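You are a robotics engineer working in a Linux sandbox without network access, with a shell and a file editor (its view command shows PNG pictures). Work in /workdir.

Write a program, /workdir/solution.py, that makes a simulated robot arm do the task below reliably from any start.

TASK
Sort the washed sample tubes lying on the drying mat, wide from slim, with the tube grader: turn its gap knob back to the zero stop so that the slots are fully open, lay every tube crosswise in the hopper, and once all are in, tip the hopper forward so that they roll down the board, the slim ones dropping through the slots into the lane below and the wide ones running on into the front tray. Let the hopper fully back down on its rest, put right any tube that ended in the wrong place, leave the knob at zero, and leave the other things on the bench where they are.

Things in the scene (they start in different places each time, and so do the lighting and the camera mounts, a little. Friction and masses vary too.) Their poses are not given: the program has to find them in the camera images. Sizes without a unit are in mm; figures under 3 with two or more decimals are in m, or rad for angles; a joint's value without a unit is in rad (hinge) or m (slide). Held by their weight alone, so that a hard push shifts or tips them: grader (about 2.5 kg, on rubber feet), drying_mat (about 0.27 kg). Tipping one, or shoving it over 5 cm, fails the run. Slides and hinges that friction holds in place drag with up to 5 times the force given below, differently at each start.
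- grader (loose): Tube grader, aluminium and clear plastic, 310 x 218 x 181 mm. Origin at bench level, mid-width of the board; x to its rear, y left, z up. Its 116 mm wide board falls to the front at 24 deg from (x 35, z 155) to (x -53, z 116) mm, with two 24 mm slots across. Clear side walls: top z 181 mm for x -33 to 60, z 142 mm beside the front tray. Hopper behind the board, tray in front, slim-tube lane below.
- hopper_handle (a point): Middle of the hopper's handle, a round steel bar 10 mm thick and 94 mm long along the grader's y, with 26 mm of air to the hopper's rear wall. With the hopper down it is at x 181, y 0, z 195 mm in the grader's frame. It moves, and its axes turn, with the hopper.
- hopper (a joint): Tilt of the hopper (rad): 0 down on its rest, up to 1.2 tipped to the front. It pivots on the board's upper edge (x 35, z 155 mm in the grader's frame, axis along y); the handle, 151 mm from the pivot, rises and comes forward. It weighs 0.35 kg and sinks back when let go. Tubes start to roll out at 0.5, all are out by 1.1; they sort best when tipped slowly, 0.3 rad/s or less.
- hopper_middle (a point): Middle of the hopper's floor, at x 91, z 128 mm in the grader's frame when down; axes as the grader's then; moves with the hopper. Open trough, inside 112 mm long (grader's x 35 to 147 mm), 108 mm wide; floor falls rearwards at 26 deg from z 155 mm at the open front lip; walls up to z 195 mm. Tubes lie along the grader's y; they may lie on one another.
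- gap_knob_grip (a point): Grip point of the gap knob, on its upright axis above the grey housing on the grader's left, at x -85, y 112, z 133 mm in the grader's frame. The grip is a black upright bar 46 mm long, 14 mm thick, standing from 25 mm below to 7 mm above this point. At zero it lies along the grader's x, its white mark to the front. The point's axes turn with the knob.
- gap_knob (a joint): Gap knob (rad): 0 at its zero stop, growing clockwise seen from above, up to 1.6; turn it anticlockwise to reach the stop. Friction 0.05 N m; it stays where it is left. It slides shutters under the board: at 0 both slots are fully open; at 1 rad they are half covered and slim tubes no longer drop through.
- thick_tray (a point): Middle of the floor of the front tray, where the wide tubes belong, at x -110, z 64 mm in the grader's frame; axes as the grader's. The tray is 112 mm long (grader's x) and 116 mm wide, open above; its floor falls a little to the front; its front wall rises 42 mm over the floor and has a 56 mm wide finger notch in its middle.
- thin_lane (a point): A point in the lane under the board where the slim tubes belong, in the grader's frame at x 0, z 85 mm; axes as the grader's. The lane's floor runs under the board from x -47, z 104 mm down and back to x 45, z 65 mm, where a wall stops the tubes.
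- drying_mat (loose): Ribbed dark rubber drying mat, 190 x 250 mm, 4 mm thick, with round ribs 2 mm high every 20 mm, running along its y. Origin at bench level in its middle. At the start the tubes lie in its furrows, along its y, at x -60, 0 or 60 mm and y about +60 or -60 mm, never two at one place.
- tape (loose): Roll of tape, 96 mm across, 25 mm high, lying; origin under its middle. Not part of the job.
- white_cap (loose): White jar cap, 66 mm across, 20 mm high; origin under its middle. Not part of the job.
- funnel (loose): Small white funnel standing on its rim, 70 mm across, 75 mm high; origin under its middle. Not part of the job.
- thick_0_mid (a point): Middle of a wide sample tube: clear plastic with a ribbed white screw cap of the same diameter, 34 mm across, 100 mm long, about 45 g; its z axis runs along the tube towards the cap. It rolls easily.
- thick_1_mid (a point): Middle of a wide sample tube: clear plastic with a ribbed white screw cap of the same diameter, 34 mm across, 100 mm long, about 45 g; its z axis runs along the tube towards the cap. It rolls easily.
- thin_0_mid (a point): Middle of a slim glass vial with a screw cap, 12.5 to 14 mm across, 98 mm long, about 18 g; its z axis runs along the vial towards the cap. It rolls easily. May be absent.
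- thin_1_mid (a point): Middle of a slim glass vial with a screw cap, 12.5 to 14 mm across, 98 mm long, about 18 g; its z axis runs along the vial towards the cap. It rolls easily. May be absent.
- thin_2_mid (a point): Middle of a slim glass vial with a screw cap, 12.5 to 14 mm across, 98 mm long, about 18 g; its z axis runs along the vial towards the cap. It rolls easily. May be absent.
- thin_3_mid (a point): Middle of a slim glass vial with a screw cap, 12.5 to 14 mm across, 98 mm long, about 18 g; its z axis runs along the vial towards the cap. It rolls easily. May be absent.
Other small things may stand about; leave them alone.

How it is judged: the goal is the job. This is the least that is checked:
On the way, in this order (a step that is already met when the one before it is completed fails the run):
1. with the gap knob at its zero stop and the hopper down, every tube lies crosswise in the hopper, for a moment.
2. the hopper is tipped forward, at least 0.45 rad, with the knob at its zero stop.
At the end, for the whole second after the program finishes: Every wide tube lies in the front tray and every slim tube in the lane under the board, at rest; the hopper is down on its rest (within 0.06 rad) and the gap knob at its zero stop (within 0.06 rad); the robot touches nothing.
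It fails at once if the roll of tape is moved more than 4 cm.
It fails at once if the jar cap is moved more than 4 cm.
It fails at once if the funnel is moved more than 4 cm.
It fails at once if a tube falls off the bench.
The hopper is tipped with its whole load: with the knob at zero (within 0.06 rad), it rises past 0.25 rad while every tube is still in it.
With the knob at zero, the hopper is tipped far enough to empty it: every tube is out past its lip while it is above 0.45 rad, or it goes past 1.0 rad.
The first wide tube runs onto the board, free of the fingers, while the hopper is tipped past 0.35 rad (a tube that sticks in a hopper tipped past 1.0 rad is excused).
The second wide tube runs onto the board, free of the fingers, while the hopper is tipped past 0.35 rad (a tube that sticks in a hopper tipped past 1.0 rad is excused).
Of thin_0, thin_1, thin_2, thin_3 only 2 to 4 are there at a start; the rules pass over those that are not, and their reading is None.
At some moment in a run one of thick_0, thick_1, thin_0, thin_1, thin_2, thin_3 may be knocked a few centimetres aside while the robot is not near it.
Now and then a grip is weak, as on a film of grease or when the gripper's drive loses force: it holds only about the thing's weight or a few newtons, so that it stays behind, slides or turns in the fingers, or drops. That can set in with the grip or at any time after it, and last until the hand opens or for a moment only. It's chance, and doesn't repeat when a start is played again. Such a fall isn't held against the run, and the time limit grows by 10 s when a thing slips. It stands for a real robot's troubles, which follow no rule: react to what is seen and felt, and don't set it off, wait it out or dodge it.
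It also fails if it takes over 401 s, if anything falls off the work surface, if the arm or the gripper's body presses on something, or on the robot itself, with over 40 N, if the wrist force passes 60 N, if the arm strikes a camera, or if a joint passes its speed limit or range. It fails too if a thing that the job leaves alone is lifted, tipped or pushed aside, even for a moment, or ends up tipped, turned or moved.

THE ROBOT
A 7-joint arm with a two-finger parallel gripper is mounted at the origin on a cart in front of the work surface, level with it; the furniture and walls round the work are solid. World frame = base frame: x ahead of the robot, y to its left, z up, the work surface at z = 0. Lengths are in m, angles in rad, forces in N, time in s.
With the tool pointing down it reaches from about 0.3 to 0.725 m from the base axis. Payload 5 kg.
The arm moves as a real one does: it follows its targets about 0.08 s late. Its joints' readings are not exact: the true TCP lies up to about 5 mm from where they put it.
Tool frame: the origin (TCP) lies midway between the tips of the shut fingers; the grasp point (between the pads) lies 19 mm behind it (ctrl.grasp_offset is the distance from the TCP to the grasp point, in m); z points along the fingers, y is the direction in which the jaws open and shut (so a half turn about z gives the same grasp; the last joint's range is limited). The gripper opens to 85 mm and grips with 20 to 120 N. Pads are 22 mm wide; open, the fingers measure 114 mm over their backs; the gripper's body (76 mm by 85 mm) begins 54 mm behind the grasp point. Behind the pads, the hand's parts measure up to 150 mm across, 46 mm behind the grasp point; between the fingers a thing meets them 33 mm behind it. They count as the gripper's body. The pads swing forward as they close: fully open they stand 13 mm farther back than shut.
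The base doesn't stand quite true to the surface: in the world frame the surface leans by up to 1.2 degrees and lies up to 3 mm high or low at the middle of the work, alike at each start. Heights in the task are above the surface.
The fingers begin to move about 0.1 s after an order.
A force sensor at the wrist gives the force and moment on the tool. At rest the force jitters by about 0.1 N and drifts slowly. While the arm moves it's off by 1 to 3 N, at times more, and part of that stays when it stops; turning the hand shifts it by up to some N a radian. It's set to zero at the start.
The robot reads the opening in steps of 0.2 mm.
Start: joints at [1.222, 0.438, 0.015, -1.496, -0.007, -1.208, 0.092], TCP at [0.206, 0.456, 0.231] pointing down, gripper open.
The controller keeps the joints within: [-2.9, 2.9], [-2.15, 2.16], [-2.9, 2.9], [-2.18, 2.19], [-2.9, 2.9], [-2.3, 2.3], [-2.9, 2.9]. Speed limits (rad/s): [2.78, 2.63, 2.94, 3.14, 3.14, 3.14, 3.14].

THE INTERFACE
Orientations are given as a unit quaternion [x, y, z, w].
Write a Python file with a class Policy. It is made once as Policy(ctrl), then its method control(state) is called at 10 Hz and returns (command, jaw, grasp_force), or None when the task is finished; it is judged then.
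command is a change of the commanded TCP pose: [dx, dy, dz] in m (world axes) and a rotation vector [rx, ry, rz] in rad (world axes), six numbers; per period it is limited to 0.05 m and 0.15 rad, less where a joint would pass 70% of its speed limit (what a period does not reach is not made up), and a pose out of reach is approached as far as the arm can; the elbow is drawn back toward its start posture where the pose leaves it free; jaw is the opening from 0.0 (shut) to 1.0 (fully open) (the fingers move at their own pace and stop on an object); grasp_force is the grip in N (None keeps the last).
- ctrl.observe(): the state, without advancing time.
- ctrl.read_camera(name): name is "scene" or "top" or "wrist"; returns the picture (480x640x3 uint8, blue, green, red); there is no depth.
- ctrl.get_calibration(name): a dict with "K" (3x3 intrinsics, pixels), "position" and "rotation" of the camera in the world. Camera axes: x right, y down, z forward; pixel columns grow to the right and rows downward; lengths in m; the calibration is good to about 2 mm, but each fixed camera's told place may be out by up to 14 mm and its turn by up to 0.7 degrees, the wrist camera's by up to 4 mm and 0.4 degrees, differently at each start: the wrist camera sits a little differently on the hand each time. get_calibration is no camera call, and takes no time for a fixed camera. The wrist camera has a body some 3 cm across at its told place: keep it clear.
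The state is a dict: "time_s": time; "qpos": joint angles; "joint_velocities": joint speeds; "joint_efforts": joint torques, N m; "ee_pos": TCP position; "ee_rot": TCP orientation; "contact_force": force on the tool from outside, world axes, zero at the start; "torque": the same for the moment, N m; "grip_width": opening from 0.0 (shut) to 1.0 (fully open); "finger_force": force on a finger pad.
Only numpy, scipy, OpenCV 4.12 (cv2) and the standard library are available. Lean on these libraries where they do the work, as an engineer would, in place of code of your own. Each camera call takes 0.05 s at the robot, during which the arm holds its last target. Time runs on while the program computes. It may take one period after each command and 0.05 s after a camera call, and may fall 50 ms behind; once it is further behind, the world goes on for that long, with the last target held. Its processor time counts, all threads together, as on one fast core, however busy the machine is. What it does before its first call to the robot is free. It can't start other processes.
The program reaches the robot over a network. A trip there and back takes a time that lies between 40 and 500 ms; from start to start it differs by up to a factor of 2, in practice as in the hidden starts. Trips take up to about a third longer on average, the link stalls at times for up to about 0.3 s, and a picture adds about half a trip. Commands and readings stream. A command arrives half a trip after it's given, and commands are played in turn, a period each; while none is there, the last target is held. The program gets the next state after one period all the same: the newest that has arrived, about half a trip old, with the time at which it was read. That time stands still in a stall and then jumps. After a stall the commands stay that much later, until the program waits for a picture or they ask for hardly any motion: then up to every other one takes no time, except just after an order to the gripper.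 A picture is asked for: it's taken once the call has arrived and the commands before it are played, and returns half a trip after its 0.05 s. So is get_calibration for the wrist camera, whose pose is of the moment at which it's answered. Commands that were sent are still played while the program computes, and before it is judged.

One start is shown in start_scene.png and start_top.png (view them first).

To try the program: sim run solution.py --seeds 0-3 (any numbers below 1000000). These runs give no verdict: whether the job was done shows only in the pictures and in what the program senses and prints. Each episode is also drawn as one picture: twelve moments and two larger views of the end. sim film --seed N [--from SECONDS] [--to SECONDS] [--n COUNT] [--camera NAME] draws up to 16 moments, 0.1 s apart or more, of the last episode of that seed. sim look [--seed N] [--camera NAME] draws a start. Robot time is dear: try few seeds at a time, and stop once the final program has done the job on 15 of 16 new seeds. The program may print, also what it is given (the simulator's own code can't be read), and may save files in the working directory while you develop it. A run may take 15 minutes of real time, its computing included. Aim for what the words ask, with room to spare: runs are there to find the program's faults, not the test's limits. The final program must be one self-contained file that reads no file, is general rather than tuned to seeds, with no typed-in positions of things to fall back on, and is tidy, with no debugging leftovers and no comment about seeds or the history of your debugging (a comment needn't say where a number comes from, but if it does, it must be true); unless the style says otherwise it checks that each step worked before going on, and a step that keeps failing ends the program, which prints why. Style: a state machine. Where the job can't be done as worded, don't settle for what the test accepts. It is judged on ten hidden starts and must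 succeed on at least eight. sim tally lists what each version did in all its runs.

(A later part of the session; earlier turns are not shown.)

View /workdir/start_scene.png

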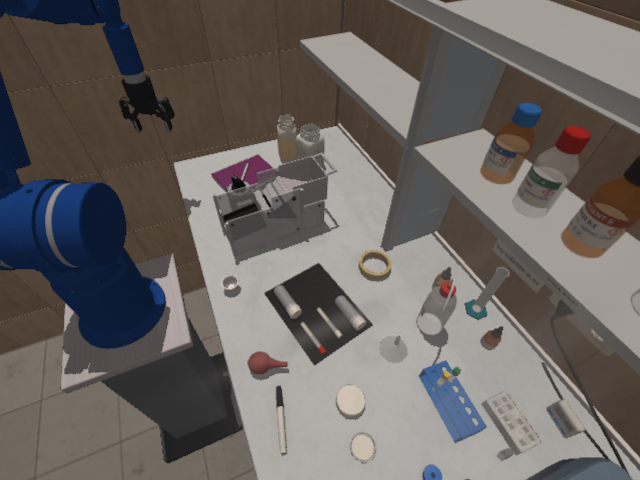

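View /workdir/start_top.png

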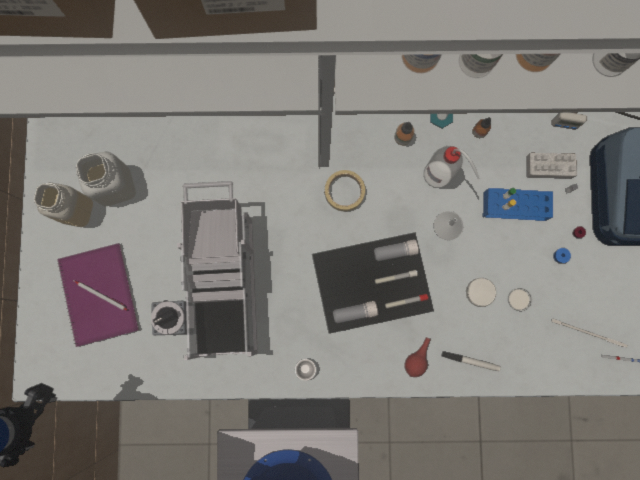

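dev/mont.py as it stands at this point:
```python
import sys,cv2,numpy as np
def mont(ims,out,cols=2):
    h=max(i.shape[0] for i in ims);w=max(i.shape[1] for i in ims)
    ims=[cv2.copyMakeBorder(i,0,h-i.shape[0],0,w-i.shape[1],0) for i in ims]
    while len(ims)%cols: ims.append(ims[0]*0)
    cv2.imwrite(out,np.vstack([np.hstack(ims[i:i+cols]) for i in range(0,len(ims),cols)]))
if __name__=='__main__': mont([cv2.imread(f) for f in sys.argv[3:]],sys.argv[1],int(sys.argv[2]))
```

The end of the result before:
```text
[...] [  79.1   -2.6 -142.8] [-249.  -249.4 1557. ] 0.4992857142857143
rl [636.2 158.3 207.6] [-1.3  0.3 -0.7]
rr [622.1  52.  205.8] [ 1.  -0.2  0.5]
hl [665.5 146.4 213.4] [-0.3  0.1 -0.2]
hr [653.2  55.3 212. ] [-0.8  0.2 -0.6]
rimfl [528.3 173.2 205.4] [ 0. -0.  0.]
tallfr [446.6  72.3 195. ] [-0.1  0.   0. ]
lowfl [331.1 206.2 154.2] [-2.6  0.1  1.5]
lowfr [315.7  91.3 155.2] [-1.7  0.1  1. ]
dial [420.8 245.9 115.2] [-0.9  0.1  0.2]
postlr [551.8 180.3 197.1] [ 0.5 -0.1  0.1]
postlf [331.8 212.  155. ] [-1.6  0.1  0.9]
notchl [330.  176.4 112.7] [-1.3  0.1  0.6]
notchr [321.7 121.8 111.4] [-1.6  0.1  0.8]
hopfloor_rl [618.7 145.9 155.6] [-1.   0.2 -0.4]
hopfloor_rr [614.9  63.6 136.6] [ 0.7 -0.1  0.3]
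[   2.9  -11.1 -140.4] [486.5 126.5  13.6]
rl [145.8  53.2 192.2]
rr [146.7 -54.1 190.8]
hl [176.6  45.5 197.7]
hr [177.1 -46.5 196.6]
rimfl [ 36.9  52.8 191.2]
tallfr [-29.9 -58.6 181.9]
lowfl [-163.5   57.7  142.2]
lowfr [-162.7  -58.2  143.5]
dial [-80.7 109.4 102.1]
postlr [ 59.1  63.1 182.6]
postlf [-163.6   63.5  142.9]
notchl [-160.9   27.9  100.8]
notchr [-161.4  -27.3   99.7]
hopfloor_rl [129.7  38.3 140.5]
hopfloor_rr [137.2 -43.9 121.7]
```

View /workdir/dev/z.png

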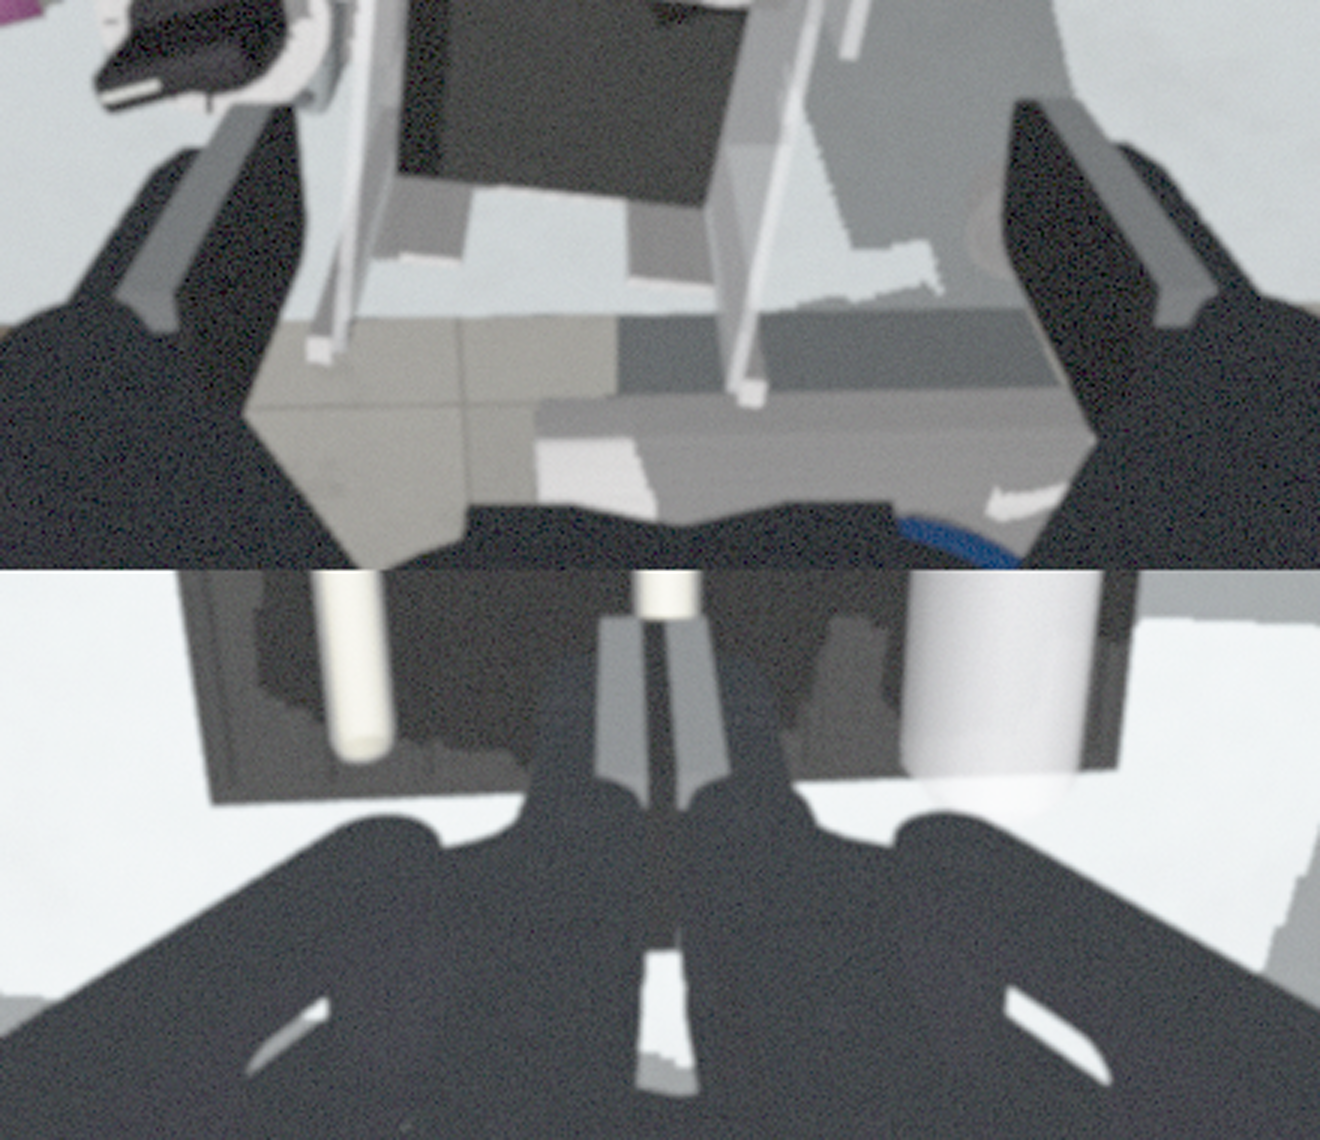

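```bash
cd /workdir; mkdir -p dev/data; cat > dev/p2.py <<'E'
import numpy as np, cv2, pickle, time
from scipy.spatial.transform import Rotation as R
np.set_printoptions(precision=4,suppress=True,linewidth=160)
def down(yaw,lean=0): return R.from_euler('y',-lean)*R.from_euler('z',yaw)*R.from_euler('x',np.pi)
class Policy:
    def __init__(s,ctrl):
        s.c=ctrl; s.st=ctrl.observe(); s.p=s.st['ee_pos'].copy(); s.r=R.from_quat(s.st['ee_rot']); s.jaw=1.; s.g=s.run(); s.shots=[]
    def control(s,st):
        s.st=st
        return next(s.g,None)
    def move(s,p,r,v=0.25,w=1.1):
        p=np.array(p);d=p-s.p; rv=(r*s.r.inv()).as_rotvec()
        n=int(max(3,np.ceil(1.5*max(np.linalg.norm(d)/v,np.linalg.norm(rv)/w)/0.1)))
        t=np.linspace(0,1,n+1);u=np.diff(t*t*(3-2*t))
        for k in u: yield np.r_[d*k,rv*k],s.jaw,None
        s.p=p;s.r=r
    def wait(s,n):
        for i in range(n): yield np.zeros(6),s.jaw,None
    def shot(s,cams=('wrist',),n=5):
        yield from s.wait(n)
        for c in cams:
            im=s.c.read_camera(c);st=s.c.observe();cal=s.c.get_calibration(c)
            s.shots.append((c,im,cal,st))
            if c=='wrist':
                Rt=R.from_quat(st['ee_rot']);print(st['time_s'],Rt.inv().apply(cal['position']-st['ee_pos'])*1000,(Rt.inv()*R.from_quat(cal['rotation'])).as_rotvec()*1000)
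    def run(s):
        yield from s.shot(('top','scene','wrist'),0); print(s.shots[-1][2]['K'])
        yield from s.move([0.3,0.35,0.33],down(1.57))
        yield from s.move([0.49,0.13,0.33],down(1.57)); yield from s.shot()
        yield from s.move([0.55,0.08,0.25],down(1.57)); yield from s.shot()
        yield from s.move([0.42,0.15,0.23],down(1.57)); yield from s.shot()
        yield from s.move([0.43,0.17,0.30],down(0)); yield from s.shot()
        yield from s.move([0.38,0.27,0.22],down(-0.9)); yield from s.shot()
        yield from s.move([0.49,0.16,0.32],down(-1.57)); yield from s.shot()
        yield from s.move([0.53,-0.18,0.30],down(-1.57)); yield from s.shot()
        yield from s.move([0.53,-0.18,0.17],down(0)); yield from s.shot()
        yield from s.move([0.53,-0.18,0.17],down(1.57)); yield from s.shot()
        yield from s.move([0.53,-0.16,0.08],down(1.57))
        for i in range(30):
            yield from s.wait(1); print(np.round((s.st['ee_pos']-s.p)*1000,1),end='')
        yield from s.shot(n=0)
        pickle.dump(s.shots,open('/workdir/dev/data/p2_%d.pkl'%(s.shots[0][2]['K'][0,0]*1000),'wb'))
E
sim run dev/p2.py --seeds 1-3; ls dev/data
```

```text
seed 1: ran (36.13 s)
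  peaks (forces smoothed over 0.04 s; joint_speed as a share of its limit): {'wrist_N': 1.46, 'joint_speed': 0.4}
  printed:
    1.25 [  79.1253   -2.5887 -142.8506] [-249.0083 -249.3623 1556.9816]
    [[403.1792   0.     307.9154]
     [  0.     403.1792 239.9891]
     [  0.       0.       1.    ]]
    5.65 [  78.7343   -3.4629 -144.5501] [-250.4229 -246.8413 1558.0319]
    7.75 [  79.1282   -2.5421 -142.8545] [-248.9926 -249.4121 1557.5373]
    10.1083 [  79.6116   -2.8466 -142.6935] [-248.8801 -249.4966 1555.8645]
    13.6583 [  78.9355   -2.4161 -142.5902] [-250.1123 -249.3593 1557.0285]
    16.4167 [  79.2301   -2.6098 -144.0817] [-246.7148 -251.6398 1556.3018]
    19.025 [  79.2364   -2.4355 -143.5547] [-248.3597 -250.8879 1556.7382]
    22.5667 [  79.0779   -2.4782 -143.2015] [-248.4199 -249.7773 1557.1856]
    26.1667 [  79.1513   -2.6498 -142.8348] [-248.6468 -249.4758 1557.0488]
    29.8083 [  79.1253   -2.5998 -142.8337] [-248.9494 -249.3778 1556.9954]
    [  3.4 -11.5  55.1][ 3.6 -5.5 32.1][ 3.7 -3.2 23.2][0.1 1.4 1.1][-0.5  1.1 -1.7][-1.5  1.  -1.6][-2.5  0.8 -1.6][-2.5  0.7 -1.1][-1.   0.4  0.2][-0.3  0.3  0.8][0.4 0.2 1.8][0.8 0.1 2.4][0.7 0.1 1.8][0.5 0.2 1.1][0.3 0.3 0.6][0.4 0.3 0.5][0.5 0.3 0.6][0.6 0.2 0.6][0.6 0.3 0.6][0.7 0.2 0.5][0.7 0.2 0.5][0.7 0.2 0.5][0.8 0.2 0.5][0.9 0.2 0.5][0.9 0.2 0.5][1.  0.2 0.5][1.  0.2 0.5][1.1 0.2 0.5][0.9 0.2 0.5][0.4 0.3 0.5]34.3333 [  79.1099   -2.6083 -142.8405] [-248.9769 -249.449  1556.9882]
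seed 2: ran (36.19 s)
  peaks (forces smoothed over 0.04 s; joint_speed as a share of its limit): {'wrist_N': 1.96, 'joint_speed': 0.4}
  printed:
    1.3333 [  79.1118   -2.5945 -142.8283] [-249.0435 -249.4239 1556.9692]
    [[403.1792   0.     307.9154]
     [  0.     403.1792 239.9891]
     [  0.       0.       1.    ]]
    5.7417 [  78.7916   -3.3668 -144.5297] [-250.3782 -246.7194 1557.8854]
    7.8083 [  79.1094   -2.6196 -142.7535] [-248.8041 -249.705  1557.4464]
    10.0667 [  79.8315   -2.9334 -142.364 ] [-248.639  -250.155  1555.2817]
    13.7417 [  78.947    -2.4123 -142.6132] [-250.056  -249.3656 1557.0223]
    16.3667 [  79.2586   -2.6275 -144.137 ] [-246.5002 -251.6324 1556.2474]
    18.9667 [  79.238    -2.4442 -143.5135] [-248.3924 -250.7705 1556.7558]
    22.45 [  79.0866   -2.3766 -143.7416] [-247.492  -250.27   1557.1901]
    26.0917 [  79.1526   -2.6597 -142.8424] [-248.6056 -249.5203 1557.0735]
    29.8 [  79.1588   -2.5865 -142.8405] [-248.9263 -249.293  1556.9709]
    [  3.4 -17.9  86.4][ 2.2 -8.1 39.5][-2.3 -2.6 20.5][ 1.4 -2.5 19.3][ 4.1 -1.1 10.6][-0.9 -0.2  0.1][-1.9 -0.2 -1.5][-2.7  0.9 -1.7][-2.4  0.9 -1.1][-0.7  0.2  0.4][0.1 0.  1.4][0.4 0.1 1.5][0.3 0.3 0.9][0.2 0.3 0.4][0.3 0.3 0.4][0.4 0.3 0.5][0.6 0.2 0.6][0.6 0.2 0.6][0.7 0.2 0.5][0.7 0.2 0.5][0.8 0.2 0.5][0.9 0.2 0.5][0.9 0.2 0.5][1.  0.2 0.5][1.  0.2 0.5][1.1 0.2 0.5][1.1 0.2 0.5][0.4 0.3 0.5][0.3 0.3 0.5][0.3 0.3 0.5]34.4333 [  79.1099   -2.5902 -142.8449] [-249.0285 -249.3917 1556.9787]
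seed 3: ran (38.62 s)
  peaks (forces smoothed over 0.04 s; joint_speed as a share of its limit): {'wrist_N': 1.5, 'joint_speed': 0.4}
  printed:
    1.725 [  79.1192   -2.5891 -142.8548] [-248.98   -249.3757 1556.9822]
    [[403.1792   0.     307.9154]
     [  0.     403.1792 239.9891]
     [  0.       0.       1.    ]]
    6.1833 [  78.7616   -3.4035 -144.4407] [-250.2933 -247.0105 1558.02  ]
    8.4333 [  79.0501   -2.5414 -143.1101] [-249.1984 -249.1366 1558.0626]
    10.9917 [  80.0706   -3.0476 -142.1901] [-248.4849 -250.4218 1554.7347]
    14.9333 [  78.9423   -2.4479 -142.5977] [-249.9383 -249.4789 1556.9937]
    17.8833 [  79.2323   -2.5418 -144.7823] [-245.7518 -253.1286 1556.0824]
    20.7167 [  79.1317   -2.6018 -142.8462] [-248.9443 -249.3887 1556.9956]
    24.45 [  79.0561   -2.3194 -142.6563] [-249.619  -249.0839 1557.3506]
    28.225 [  79.4658   -2.5482 -143.1875] [-247.9404 -248.6943 1557.3194]
    32.0417 [  79.1332   -2.591  -142.8528] [-249.0165 -249.3567 1556.9531]
    [  4.6 -12.6  61.3][ 1.8 -9.8 49.1][ 3.  -5.3 31.7][2.  0.4 9.4][ 0.1  1.6 -0.9][-0.2  1.2 -1.4][-1.1  0.8 -1.3][-2.2  0.8 -1.2][-1.9  0.7 -0.4][-0.6  0.5  0.6][0.2 0.3 1.5][0.7 0.2 2.3][0.7 0.1 2.2][0.5 0.2 1.4][0.3 0.4 0.8][0.3 0.3 0.5][0.4 0.2 0.6][0.5 0.3 0.6][0.5 0.3 0.6][0.5 0.2 0.5][0.6 0.4 0.5][0.7 0.2 0.5][0.7 0.2 0.5][0.7 0.2 0.5][0.8 0.2 0.5][0.8 0.3 0.5][0.9 0.2 0.5][1.  0.2 0.5][1.1 0.2 0.5][1.1 0.2 0.5]36.7417 [  79.1151   -2.6069 -142.8442] [-248.959  -249.4314 1556.9744]
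seed 1 drawn, picture: /workdir/pics/film_5_1.png
seed 2 drawn, picture: /workdir/pics/film_5_2.png
seed 3 drawn, picture: /workdir/pics/film_5_3.png
3 run
p2_628384.pkl
```

```bash
cd /workdir/dev; python3 -c "
import pickle,cv2
from mont import mont
S=pickle.load(open('data/p2_628384.pkl','rb'))
mont([s[1] for s in S[2:11]],'../m1.png',3)"
```

View /workdir/m1.png

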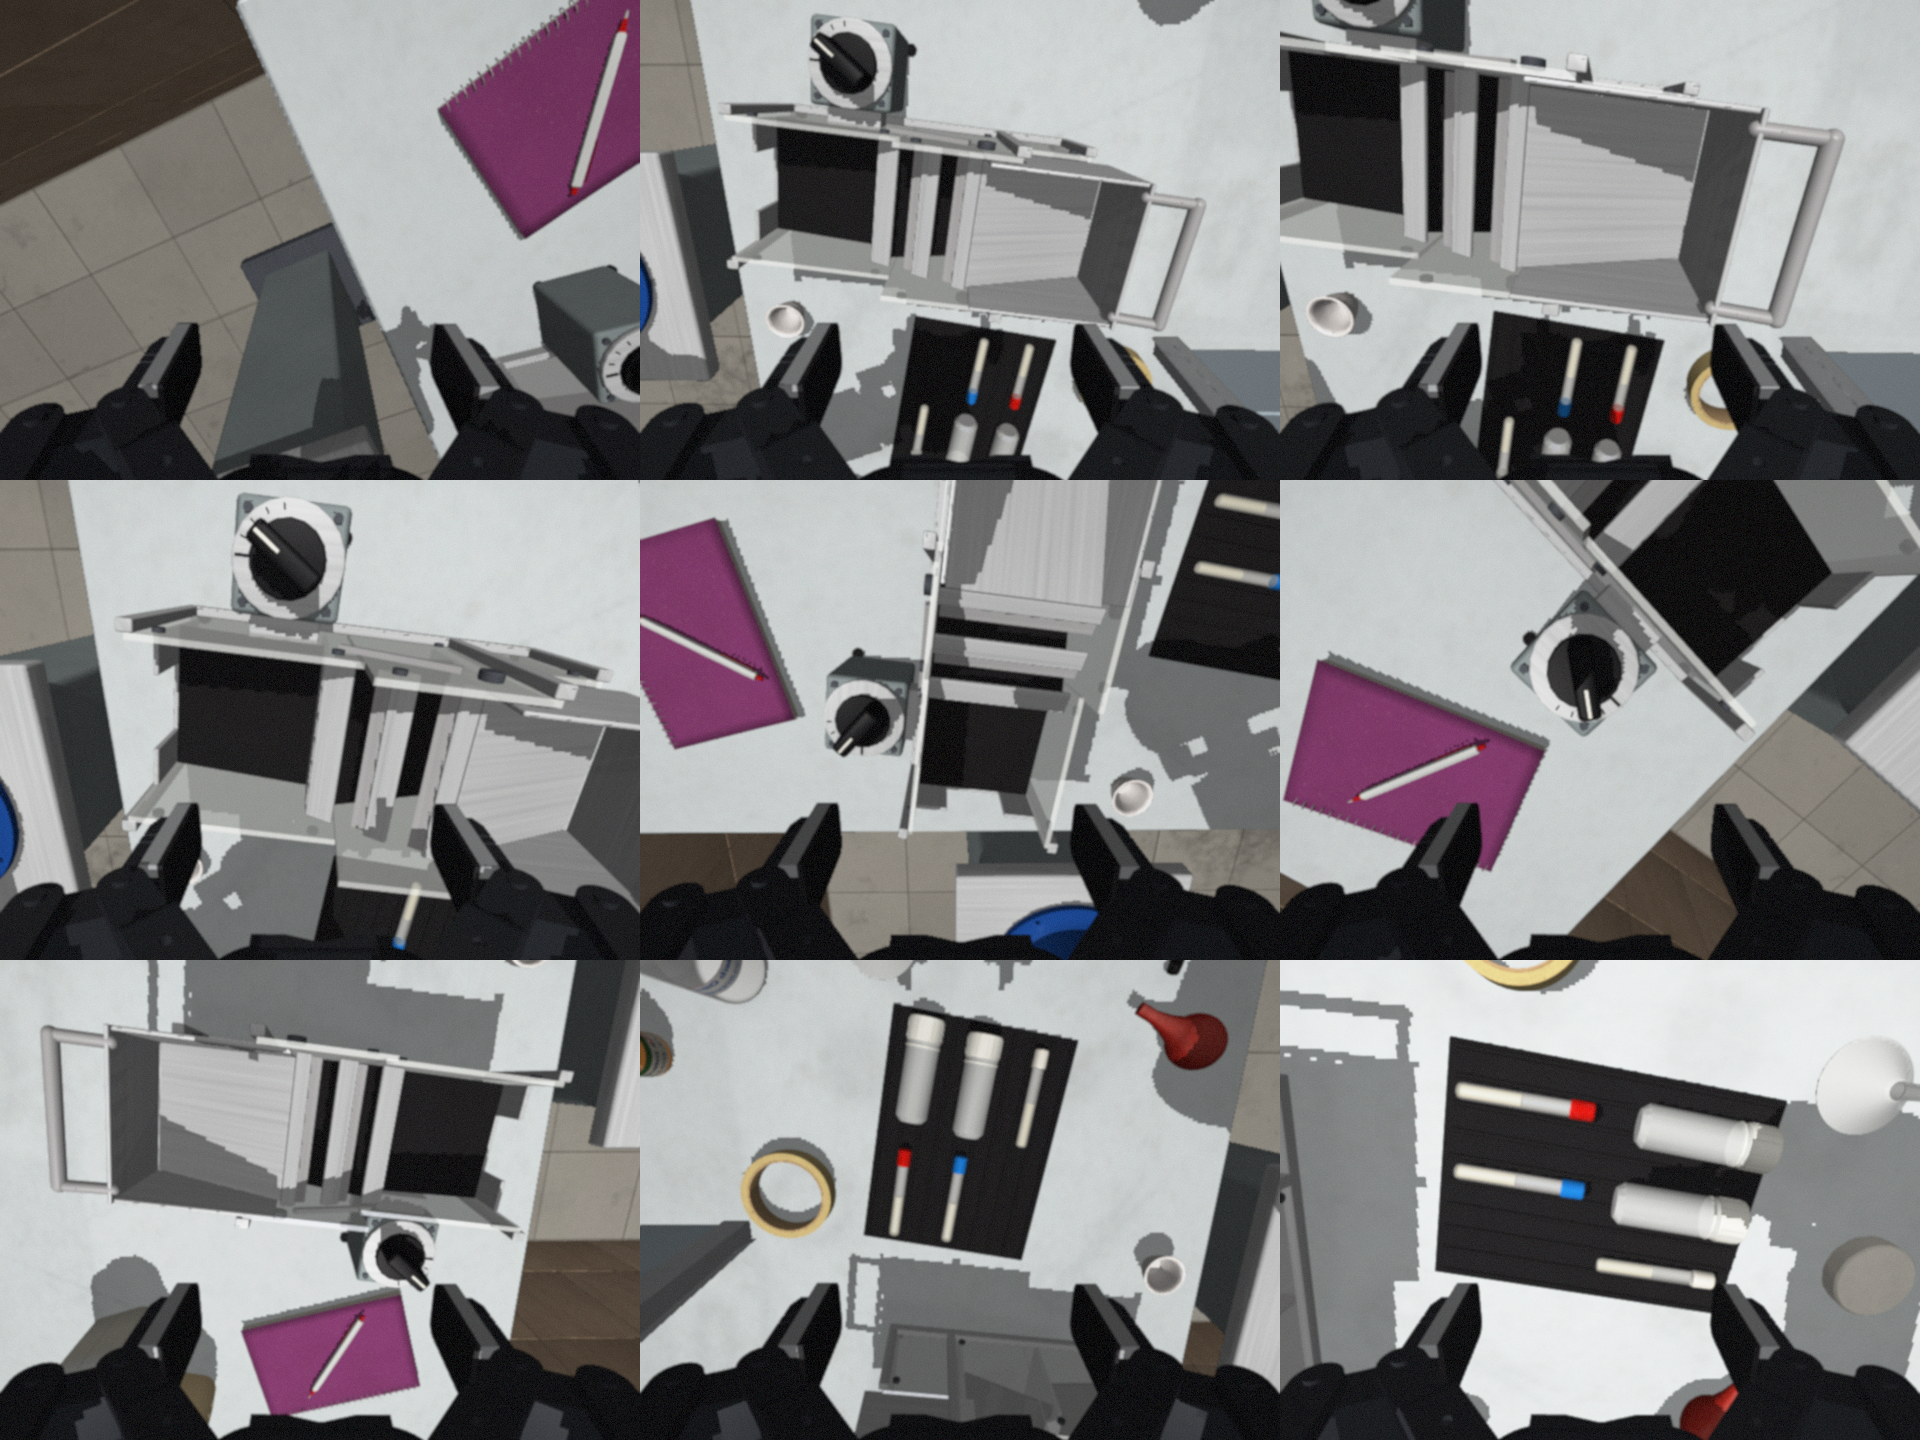

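```bash
cd /workdir/dev; cat > ba.py <<'E'
import numpy as np,pickle,cv2,sys
from scipy.spatial.transform import Rotation as R
from scipy.optimize import least_squares
from scipy.ndimage import map_coordinates,gaussian_filter1d
from mont import mont
np.set_printoptions(precision=2,suppress=True,linewidth=160)
A=pickle.load(open('p1.pkl','rb'));B=pickle.load(open('data/p2_628384.pkl','rb'))
sets=[([A[i] for i in (3,4,5,6,7)],[A[i] for i in (10,11,12)]),([B[i] for i in range(3,9)],[B[i] for i in range(9,13)])]
G=dict(low_y=60.5,low_z=142,tall_y=60.5,tray_x=-166,tray_z=61,tray_z2=68,disc_r=24,disc_z=108,ring_r=35,ring_z=103,board_x=-53,board_z=116,rim_y=55.5,rim_x=148.5,mat_z=4,k1=0,f=0,tray_y=58)
def model(G):
    L=[]
    def line(a,b,side,w,n):
        a,b=np.array(a,float),np.array(b,float);t=np.linspace(0,1,n+1)
        for i in range(n): L.append((a+(b-a)*t[i],a+(b-a)*t[i+1],np.array(side,float),w))
    for s in (1,-1):
        line((42,s*G['rim_y'],195),(144,s*G['rim_y'],195),(0,1,0),3,6)
        line((-30,s*G['tall_y'],181),(30,s*G['tall_y'],181),(0,1,0),5,4)
        line((-160,s*G['low_y'],G['low_z']),(-45,s*G['low_y'],G['low_z']),(0,1,0),5,6)
        line((-160,s*G['tray_y'],G['tray_z']),(-80,s*G['tray_y'],G['tray_z']*.25+G['tray_z2']*.75),(0,s,0),0,4)
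    line((G['rim_x'],-40,195),(G['rim_x'],40,195),(1,0,0),3,5)
    line((G['tray_x'],-52,G['tray_z']),(G['tray_x'],52,G['tray_z']),(-1,0,0),0,6)
    line((G['board_x'],-50,G['board_z']),(G['board_x'],50,G['board_z']),(1,0,0),0,6)
    for r,z,sg in ((G['disc_r'],G['disc_z'],1),(G['ring_r'],G['ring_z'],-1)):
        for a in np.arange(16)*np.pi/8:
            c=np.array([-85,112,z]);u=np.array([np.cos(a),np.sin(a),0]);t=np.array([-u[1],u[0],0])
            line(c+u*r-t*2.5,c+u*r+t*2.5,u*sg,0,1)
    return [np.array([l[i] for l in L])/(1000 if i!=2 else 1) for i in range(4)]
def matmodel(G):
    L=[];z=G['mat_z']
    for s in(1,-1):
        for y in np.arange(-120,120,20): L.append(((s*95,y,z),(s*95,y+20,z),(s,0,0),0))
        for x in np.arange(-90,90,20): L.append(((x,s*125,z),(x+20,s*125,z),(0,s,0),0))
    return [np.array([l[i] for l in L],float)/(1000 if i!=2 else 1) for i in range(4)]
HE_p=np.array([79.12,-2.59,-142.84])/1000;HE_r=R.from_rotvec([-.249,-.2494,1.557])
def proj(shot,he,G,P):
    st=shot[3];K=shot[2]['K'];Rt=R.from_quat(st['ee_rot'])
    p=st['ee_pos']+Rt.apply(HE_p+he[:3]/1000);r=Rt*R.from_rotvec(he[3:]/1000)*HE_r
    q=r.inv().apply(P-p);x=q[:,:2]/q[:,2:];x=x*(1+G['k1']/100*(x**2).sum(1,keepdims=True))
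    return x*(K[0,0]+G['f'])+K[:2,2]
def place(o,P): return R.from_rotvec(o[3:]/1000).apply(P)+o[:3]/1000
def measure(shot,he,G,o,M,W):
    a,b,side,w=M;g=shot[1].max(2).astype('f4')
    pa,pb=proj(shot,he,G,place(o,a)),proj(shot,he,G,place(o,b));m=(pa+pb)/2
    ps=proj(shot,he,G,place(o,(a+b)/2+side*.001))-m
    t=pb-pa;t/=np.linalg.norm(t,axis=1,keepdims=True);n=np.c_[-t[:,1],t[:,0]];sc=(n*ps).sum(1);n*=np.sign(sc)[:,None];h=np.abs(sc)*w*500
    s=np.arange(-W,W+.01,.25);u=np.linspace(0,1,9)
    def prof(off):
        P=pa[:,None,None]+(pb-pa)[:,None,None]*u[None,None,:,None]+n[:,None,None]*(s[None,:]+off[:,None])[:,:,None,None]
        return map_coordinates(g,[P[...,1],P[...,0]],order=1,mode='nearest').mean(2)
    up=prof(-h+1)-prof(-h-1);dn=prof(h-1)-prof(h+1)
    sco=np.where(w[:,None]>0,(up+dn)*(np.minimum(up,dn)>2),up)
    k=sco.argmax(1);ok=(sco.max(1)>15)&(k>0)&(k<len(s)-1)&(m[:,0]>8)&(m[:,0]<632)&(m[:,1]>8)&(m[:,1]<np.where(abs(m[:,0]-320)<105,440,315))
    return np.flatnonzero(ok),(m+n*s[k][:,None])[ok],n[ok]
he=[np.zeros(6),np.zeros(6)]
og=[np.array([486.5,126.5,3,0,0,-140]),None];om=[np.array([533,-180,0,0,0,75.]),None]
def bp(shot,uv,z):
    cal=shot[2];d=R.from_quat(cal['rotation']).apply(np.linalg.solve(cal['K'],[*uv,1]));return (cal['position']+d*(z-cal['position'][2])/d[2])*1000
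def pose2(p,q,P,Q):
    a=np.arctan2(*(q-p)[1::-1])-np.arctan2(Q[1]-P[1],Q[0]-P[0]);t=(p+q)/2-R.from_euler('z',a).apply((np.r_[P,0]+np.r_[Q,0])/2);return np.r_[t[:2],0,0,0,a*1000]
og[1]=pose2(bp(B[3],(212,64),.105),bp(B[3],(1153-640,184),.195),(-85,112),(148.5,57))
om[1]=pose2(bp(B[10],(1451-1280,1037-960),.004),bp(B[10],(1437-1280,1270-960),.004),(95,125),(-95,125))
om[0]=pose2(bp(A[10],(170,535-480),.004),bp(A[10],(420,836-480),.004),(95,-125),(-95,125))
def solve(W,free):
    global G
    obs=[]
    for i,(gs,ms) in enumerate(sets):
        for s in gs: obs.append((i,0,s,measure(s,he[i],G,og[i],model(G),W)))
        for s in ms: obs.append((i,1,s,measure(s,he[i],G,om[i],matmodel(G),W)))
    G0=dict(G)
    def res(x,split=False):
        g=dict(G0);g.update(zip(free,x[36:]));Ms=model(g),matmodel(g);out=[]
        for i,k,s,(idx,m,n) in obs:
            out.append(((proj(s,x[i*18:i*18+6],g,place(x[i*18+6+6*k:i*18+12+6*k],(Ms[k][0]+Ms[k][1])[idx]/2))-m)*n).sum(1))
        if split: return out
        return np.concatenate(out+[x[0:6]*.1,x[18:24]*.1,(x[36:]-[G0[k] for k in free])*.1])
    x=np.r_[he[0],og[0],om[0],he[1],og[1],om[1],[G[k] for k in free]]
    x=least_squares(res,x,loss='cauchy',f_scale=W/5,max_nfev=25).x
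    for i in (0,1): he[i],og[i],om[i]=x[i*18:i*18+18].reshape(3,6)
    G.update(zip(free,x[36:]));print(W,np.array([np.median(abs(r)) for r in res(x,True)]));return obs
for W in (12,10,6): solve(W,[])
fr=['low_y','tall_y','tray_x','tray_z','tray_z2','disc_r','disc_z','ring_r','ring_z','board_x','board_z','tray_y']
for W in (6,4): solve(W,fr)
print(he,og,om,{k:round(float(v),2) for k,v in G.items()},sep='\n')
for W in (4,3,2): obs=solve(W,fr+['k1','f'])
print(he,og,om,{k:round(float(v),2) for k,v in G.items()},sep='\n')
ims=[]
for i,k,s,(idx,m,n) in obs:
    im=cv2.resize(s[1],None,fx=1.5,fy=1.5);M=(model,matmodel)[k](G);o=(og,om)[k][i]
    for a,b in zip(proj(s,he[i],G,place(o,M[0])),proj(s,he[i],G,place(o,M[1]))): cv2.line(im,tuple(((a*1.5+.25)*16).astype(int)),tuple(((b*1.5+.25)*16).astype(int)),(0,0,255),1,cv2.LINE_AA,4)
    for p in m: cv2.circle(im,tuple((p*1.5+.75).astype(int)),2,(0,255,0),-1)
    ims.append(im)
mont([ims[i] for i in (0,4,8,10)],'../m1.png')
E
time python3 ba.py
```

View /workdir/m1.png

```text
12 [0.62 1.42 1.08 0.81 0.67 0.14 0.14 0.12 0.59 1.25 0.66 0.54 1.48 1.69 0.82 0.61 0.14 0.24]
10 [0.55 1.   0.95 0.62 0.66 0.17 0.12 0.13 0.62 1.44 0.54 0.37 1.36 1.2  0.88 0.74 0.18 0.11]
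6 [0.6  0.9  0.76 0.64 0.77 0.13 0.21 0.07 0.57 1.39 0.47 0.41 1.1  0.9  0.95 0.66 0.15 0.11]
6 [0.27 0.41 0.35 0.48 0.38 0.27 0.14 0.16 0.56 0.67 0.38 0.28 0.97 0.56 0.82 0.86 0.16 0.18]
4 [0.3  0.35 0.33 0.49 0.43 0.21 0.16 0.17 0.5  0.68 0.3  0.23 1.02 0.42 0.79 0.71 0.13 0.1 ]
[array([ 3.75, -1.6 , -2.11, -6.15,  0.16, -0.48]), array([   2.81,    0.05, -103.23,    3.26,    5.67,   -6.04])]
[array([ 487.  ,  127.42,    5.69,   15.01,    2.58, -139.13]), array([ 476.02,  129.65,  105.08,   18.29,   -3.18, -114.92])]
[array([ 531.15, -175.72,    3.43,   11.05,  -22.55,   94.86]), array([ 518.41, -185.37,  102.33,   19.3 ,  -25.82, -174.16])]
{'low_y': 60.0, 'low_z': 142.0, 'tall_y': 60.04, 'tray_x': -165.93, 'tray_z': 53.85, 'tray_z2': 70.29, 'disc_r': 23.7, 'disc_z': 106.24, 'ring_r': 35.2, 'ring_z': 100.8, 'board_x': -55.53, 'board_z': 112.84, 'rim_y': 55.5, 'rim_x': 148.5, 'mat_z': 4.0, 'k1': 0.0, 'f': 0.0, 'tray_y': 58.03}
4 [0.27 0.36 0.29 0.45 0.41 0.34 0.15 0.22 0.45 0.71 0.34 0.27 0.78 0.46 0.88 0.75 0.1  0.11]
3 [0.26 0.42 0.27 0.48 0.41 0.22 0.11 0.24 0.49 0.55 0.3  0.23 0.75 0.39 0.82 0.74 0.2  0.04]
2 [0.24 0.34 0.28 0.51 0.29 0.26 0.18 0.2  0.38 0.5  0.29 0.24 0.79 0.4  1.07 0.23 0.02 0.11]
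[array([ 3.96, -1.52, -1.16, -5.83,  0.53, -0.83]), array([  2.58,   0.26, -55.96,   3.65,   6.98,  -7.39])]
[array([ 487.19,  127.44,    3.46,   15.41,    1.54, -138.69]), array([ 476.26,  129.38,   56.69,   17.18,   -6.27, -114.61])]
[array([ 531.16, -175.71,    1.46,   10.7 ,  -21.53,   95.23]), array([ 518.76, -185.6 ,   53.8 ,   20.63,  -24.09, -172.91])]
{'low_y': 59.94, 'low_z': 142.0, 'tall_y': 59.87, 'tray_x': -165.8, 'tray_z': 54.4, 'tray_z2': 70.11, 'disc_r': 23.64, 'disc_z': 106.93, 'ring_r': 35.24, 'ring_z': 101.43, 'board_x': -55.37, 'board_z': 113.74, 'rim_y': 55.5, 'rim_x': 148.5, 'mat_z': 4.0, 'k1': -0.19, 'f': 1.81, 'tray_y': 57.94}

real	0m9.422s
user	0m31.424s
sys	0m0.100s
```

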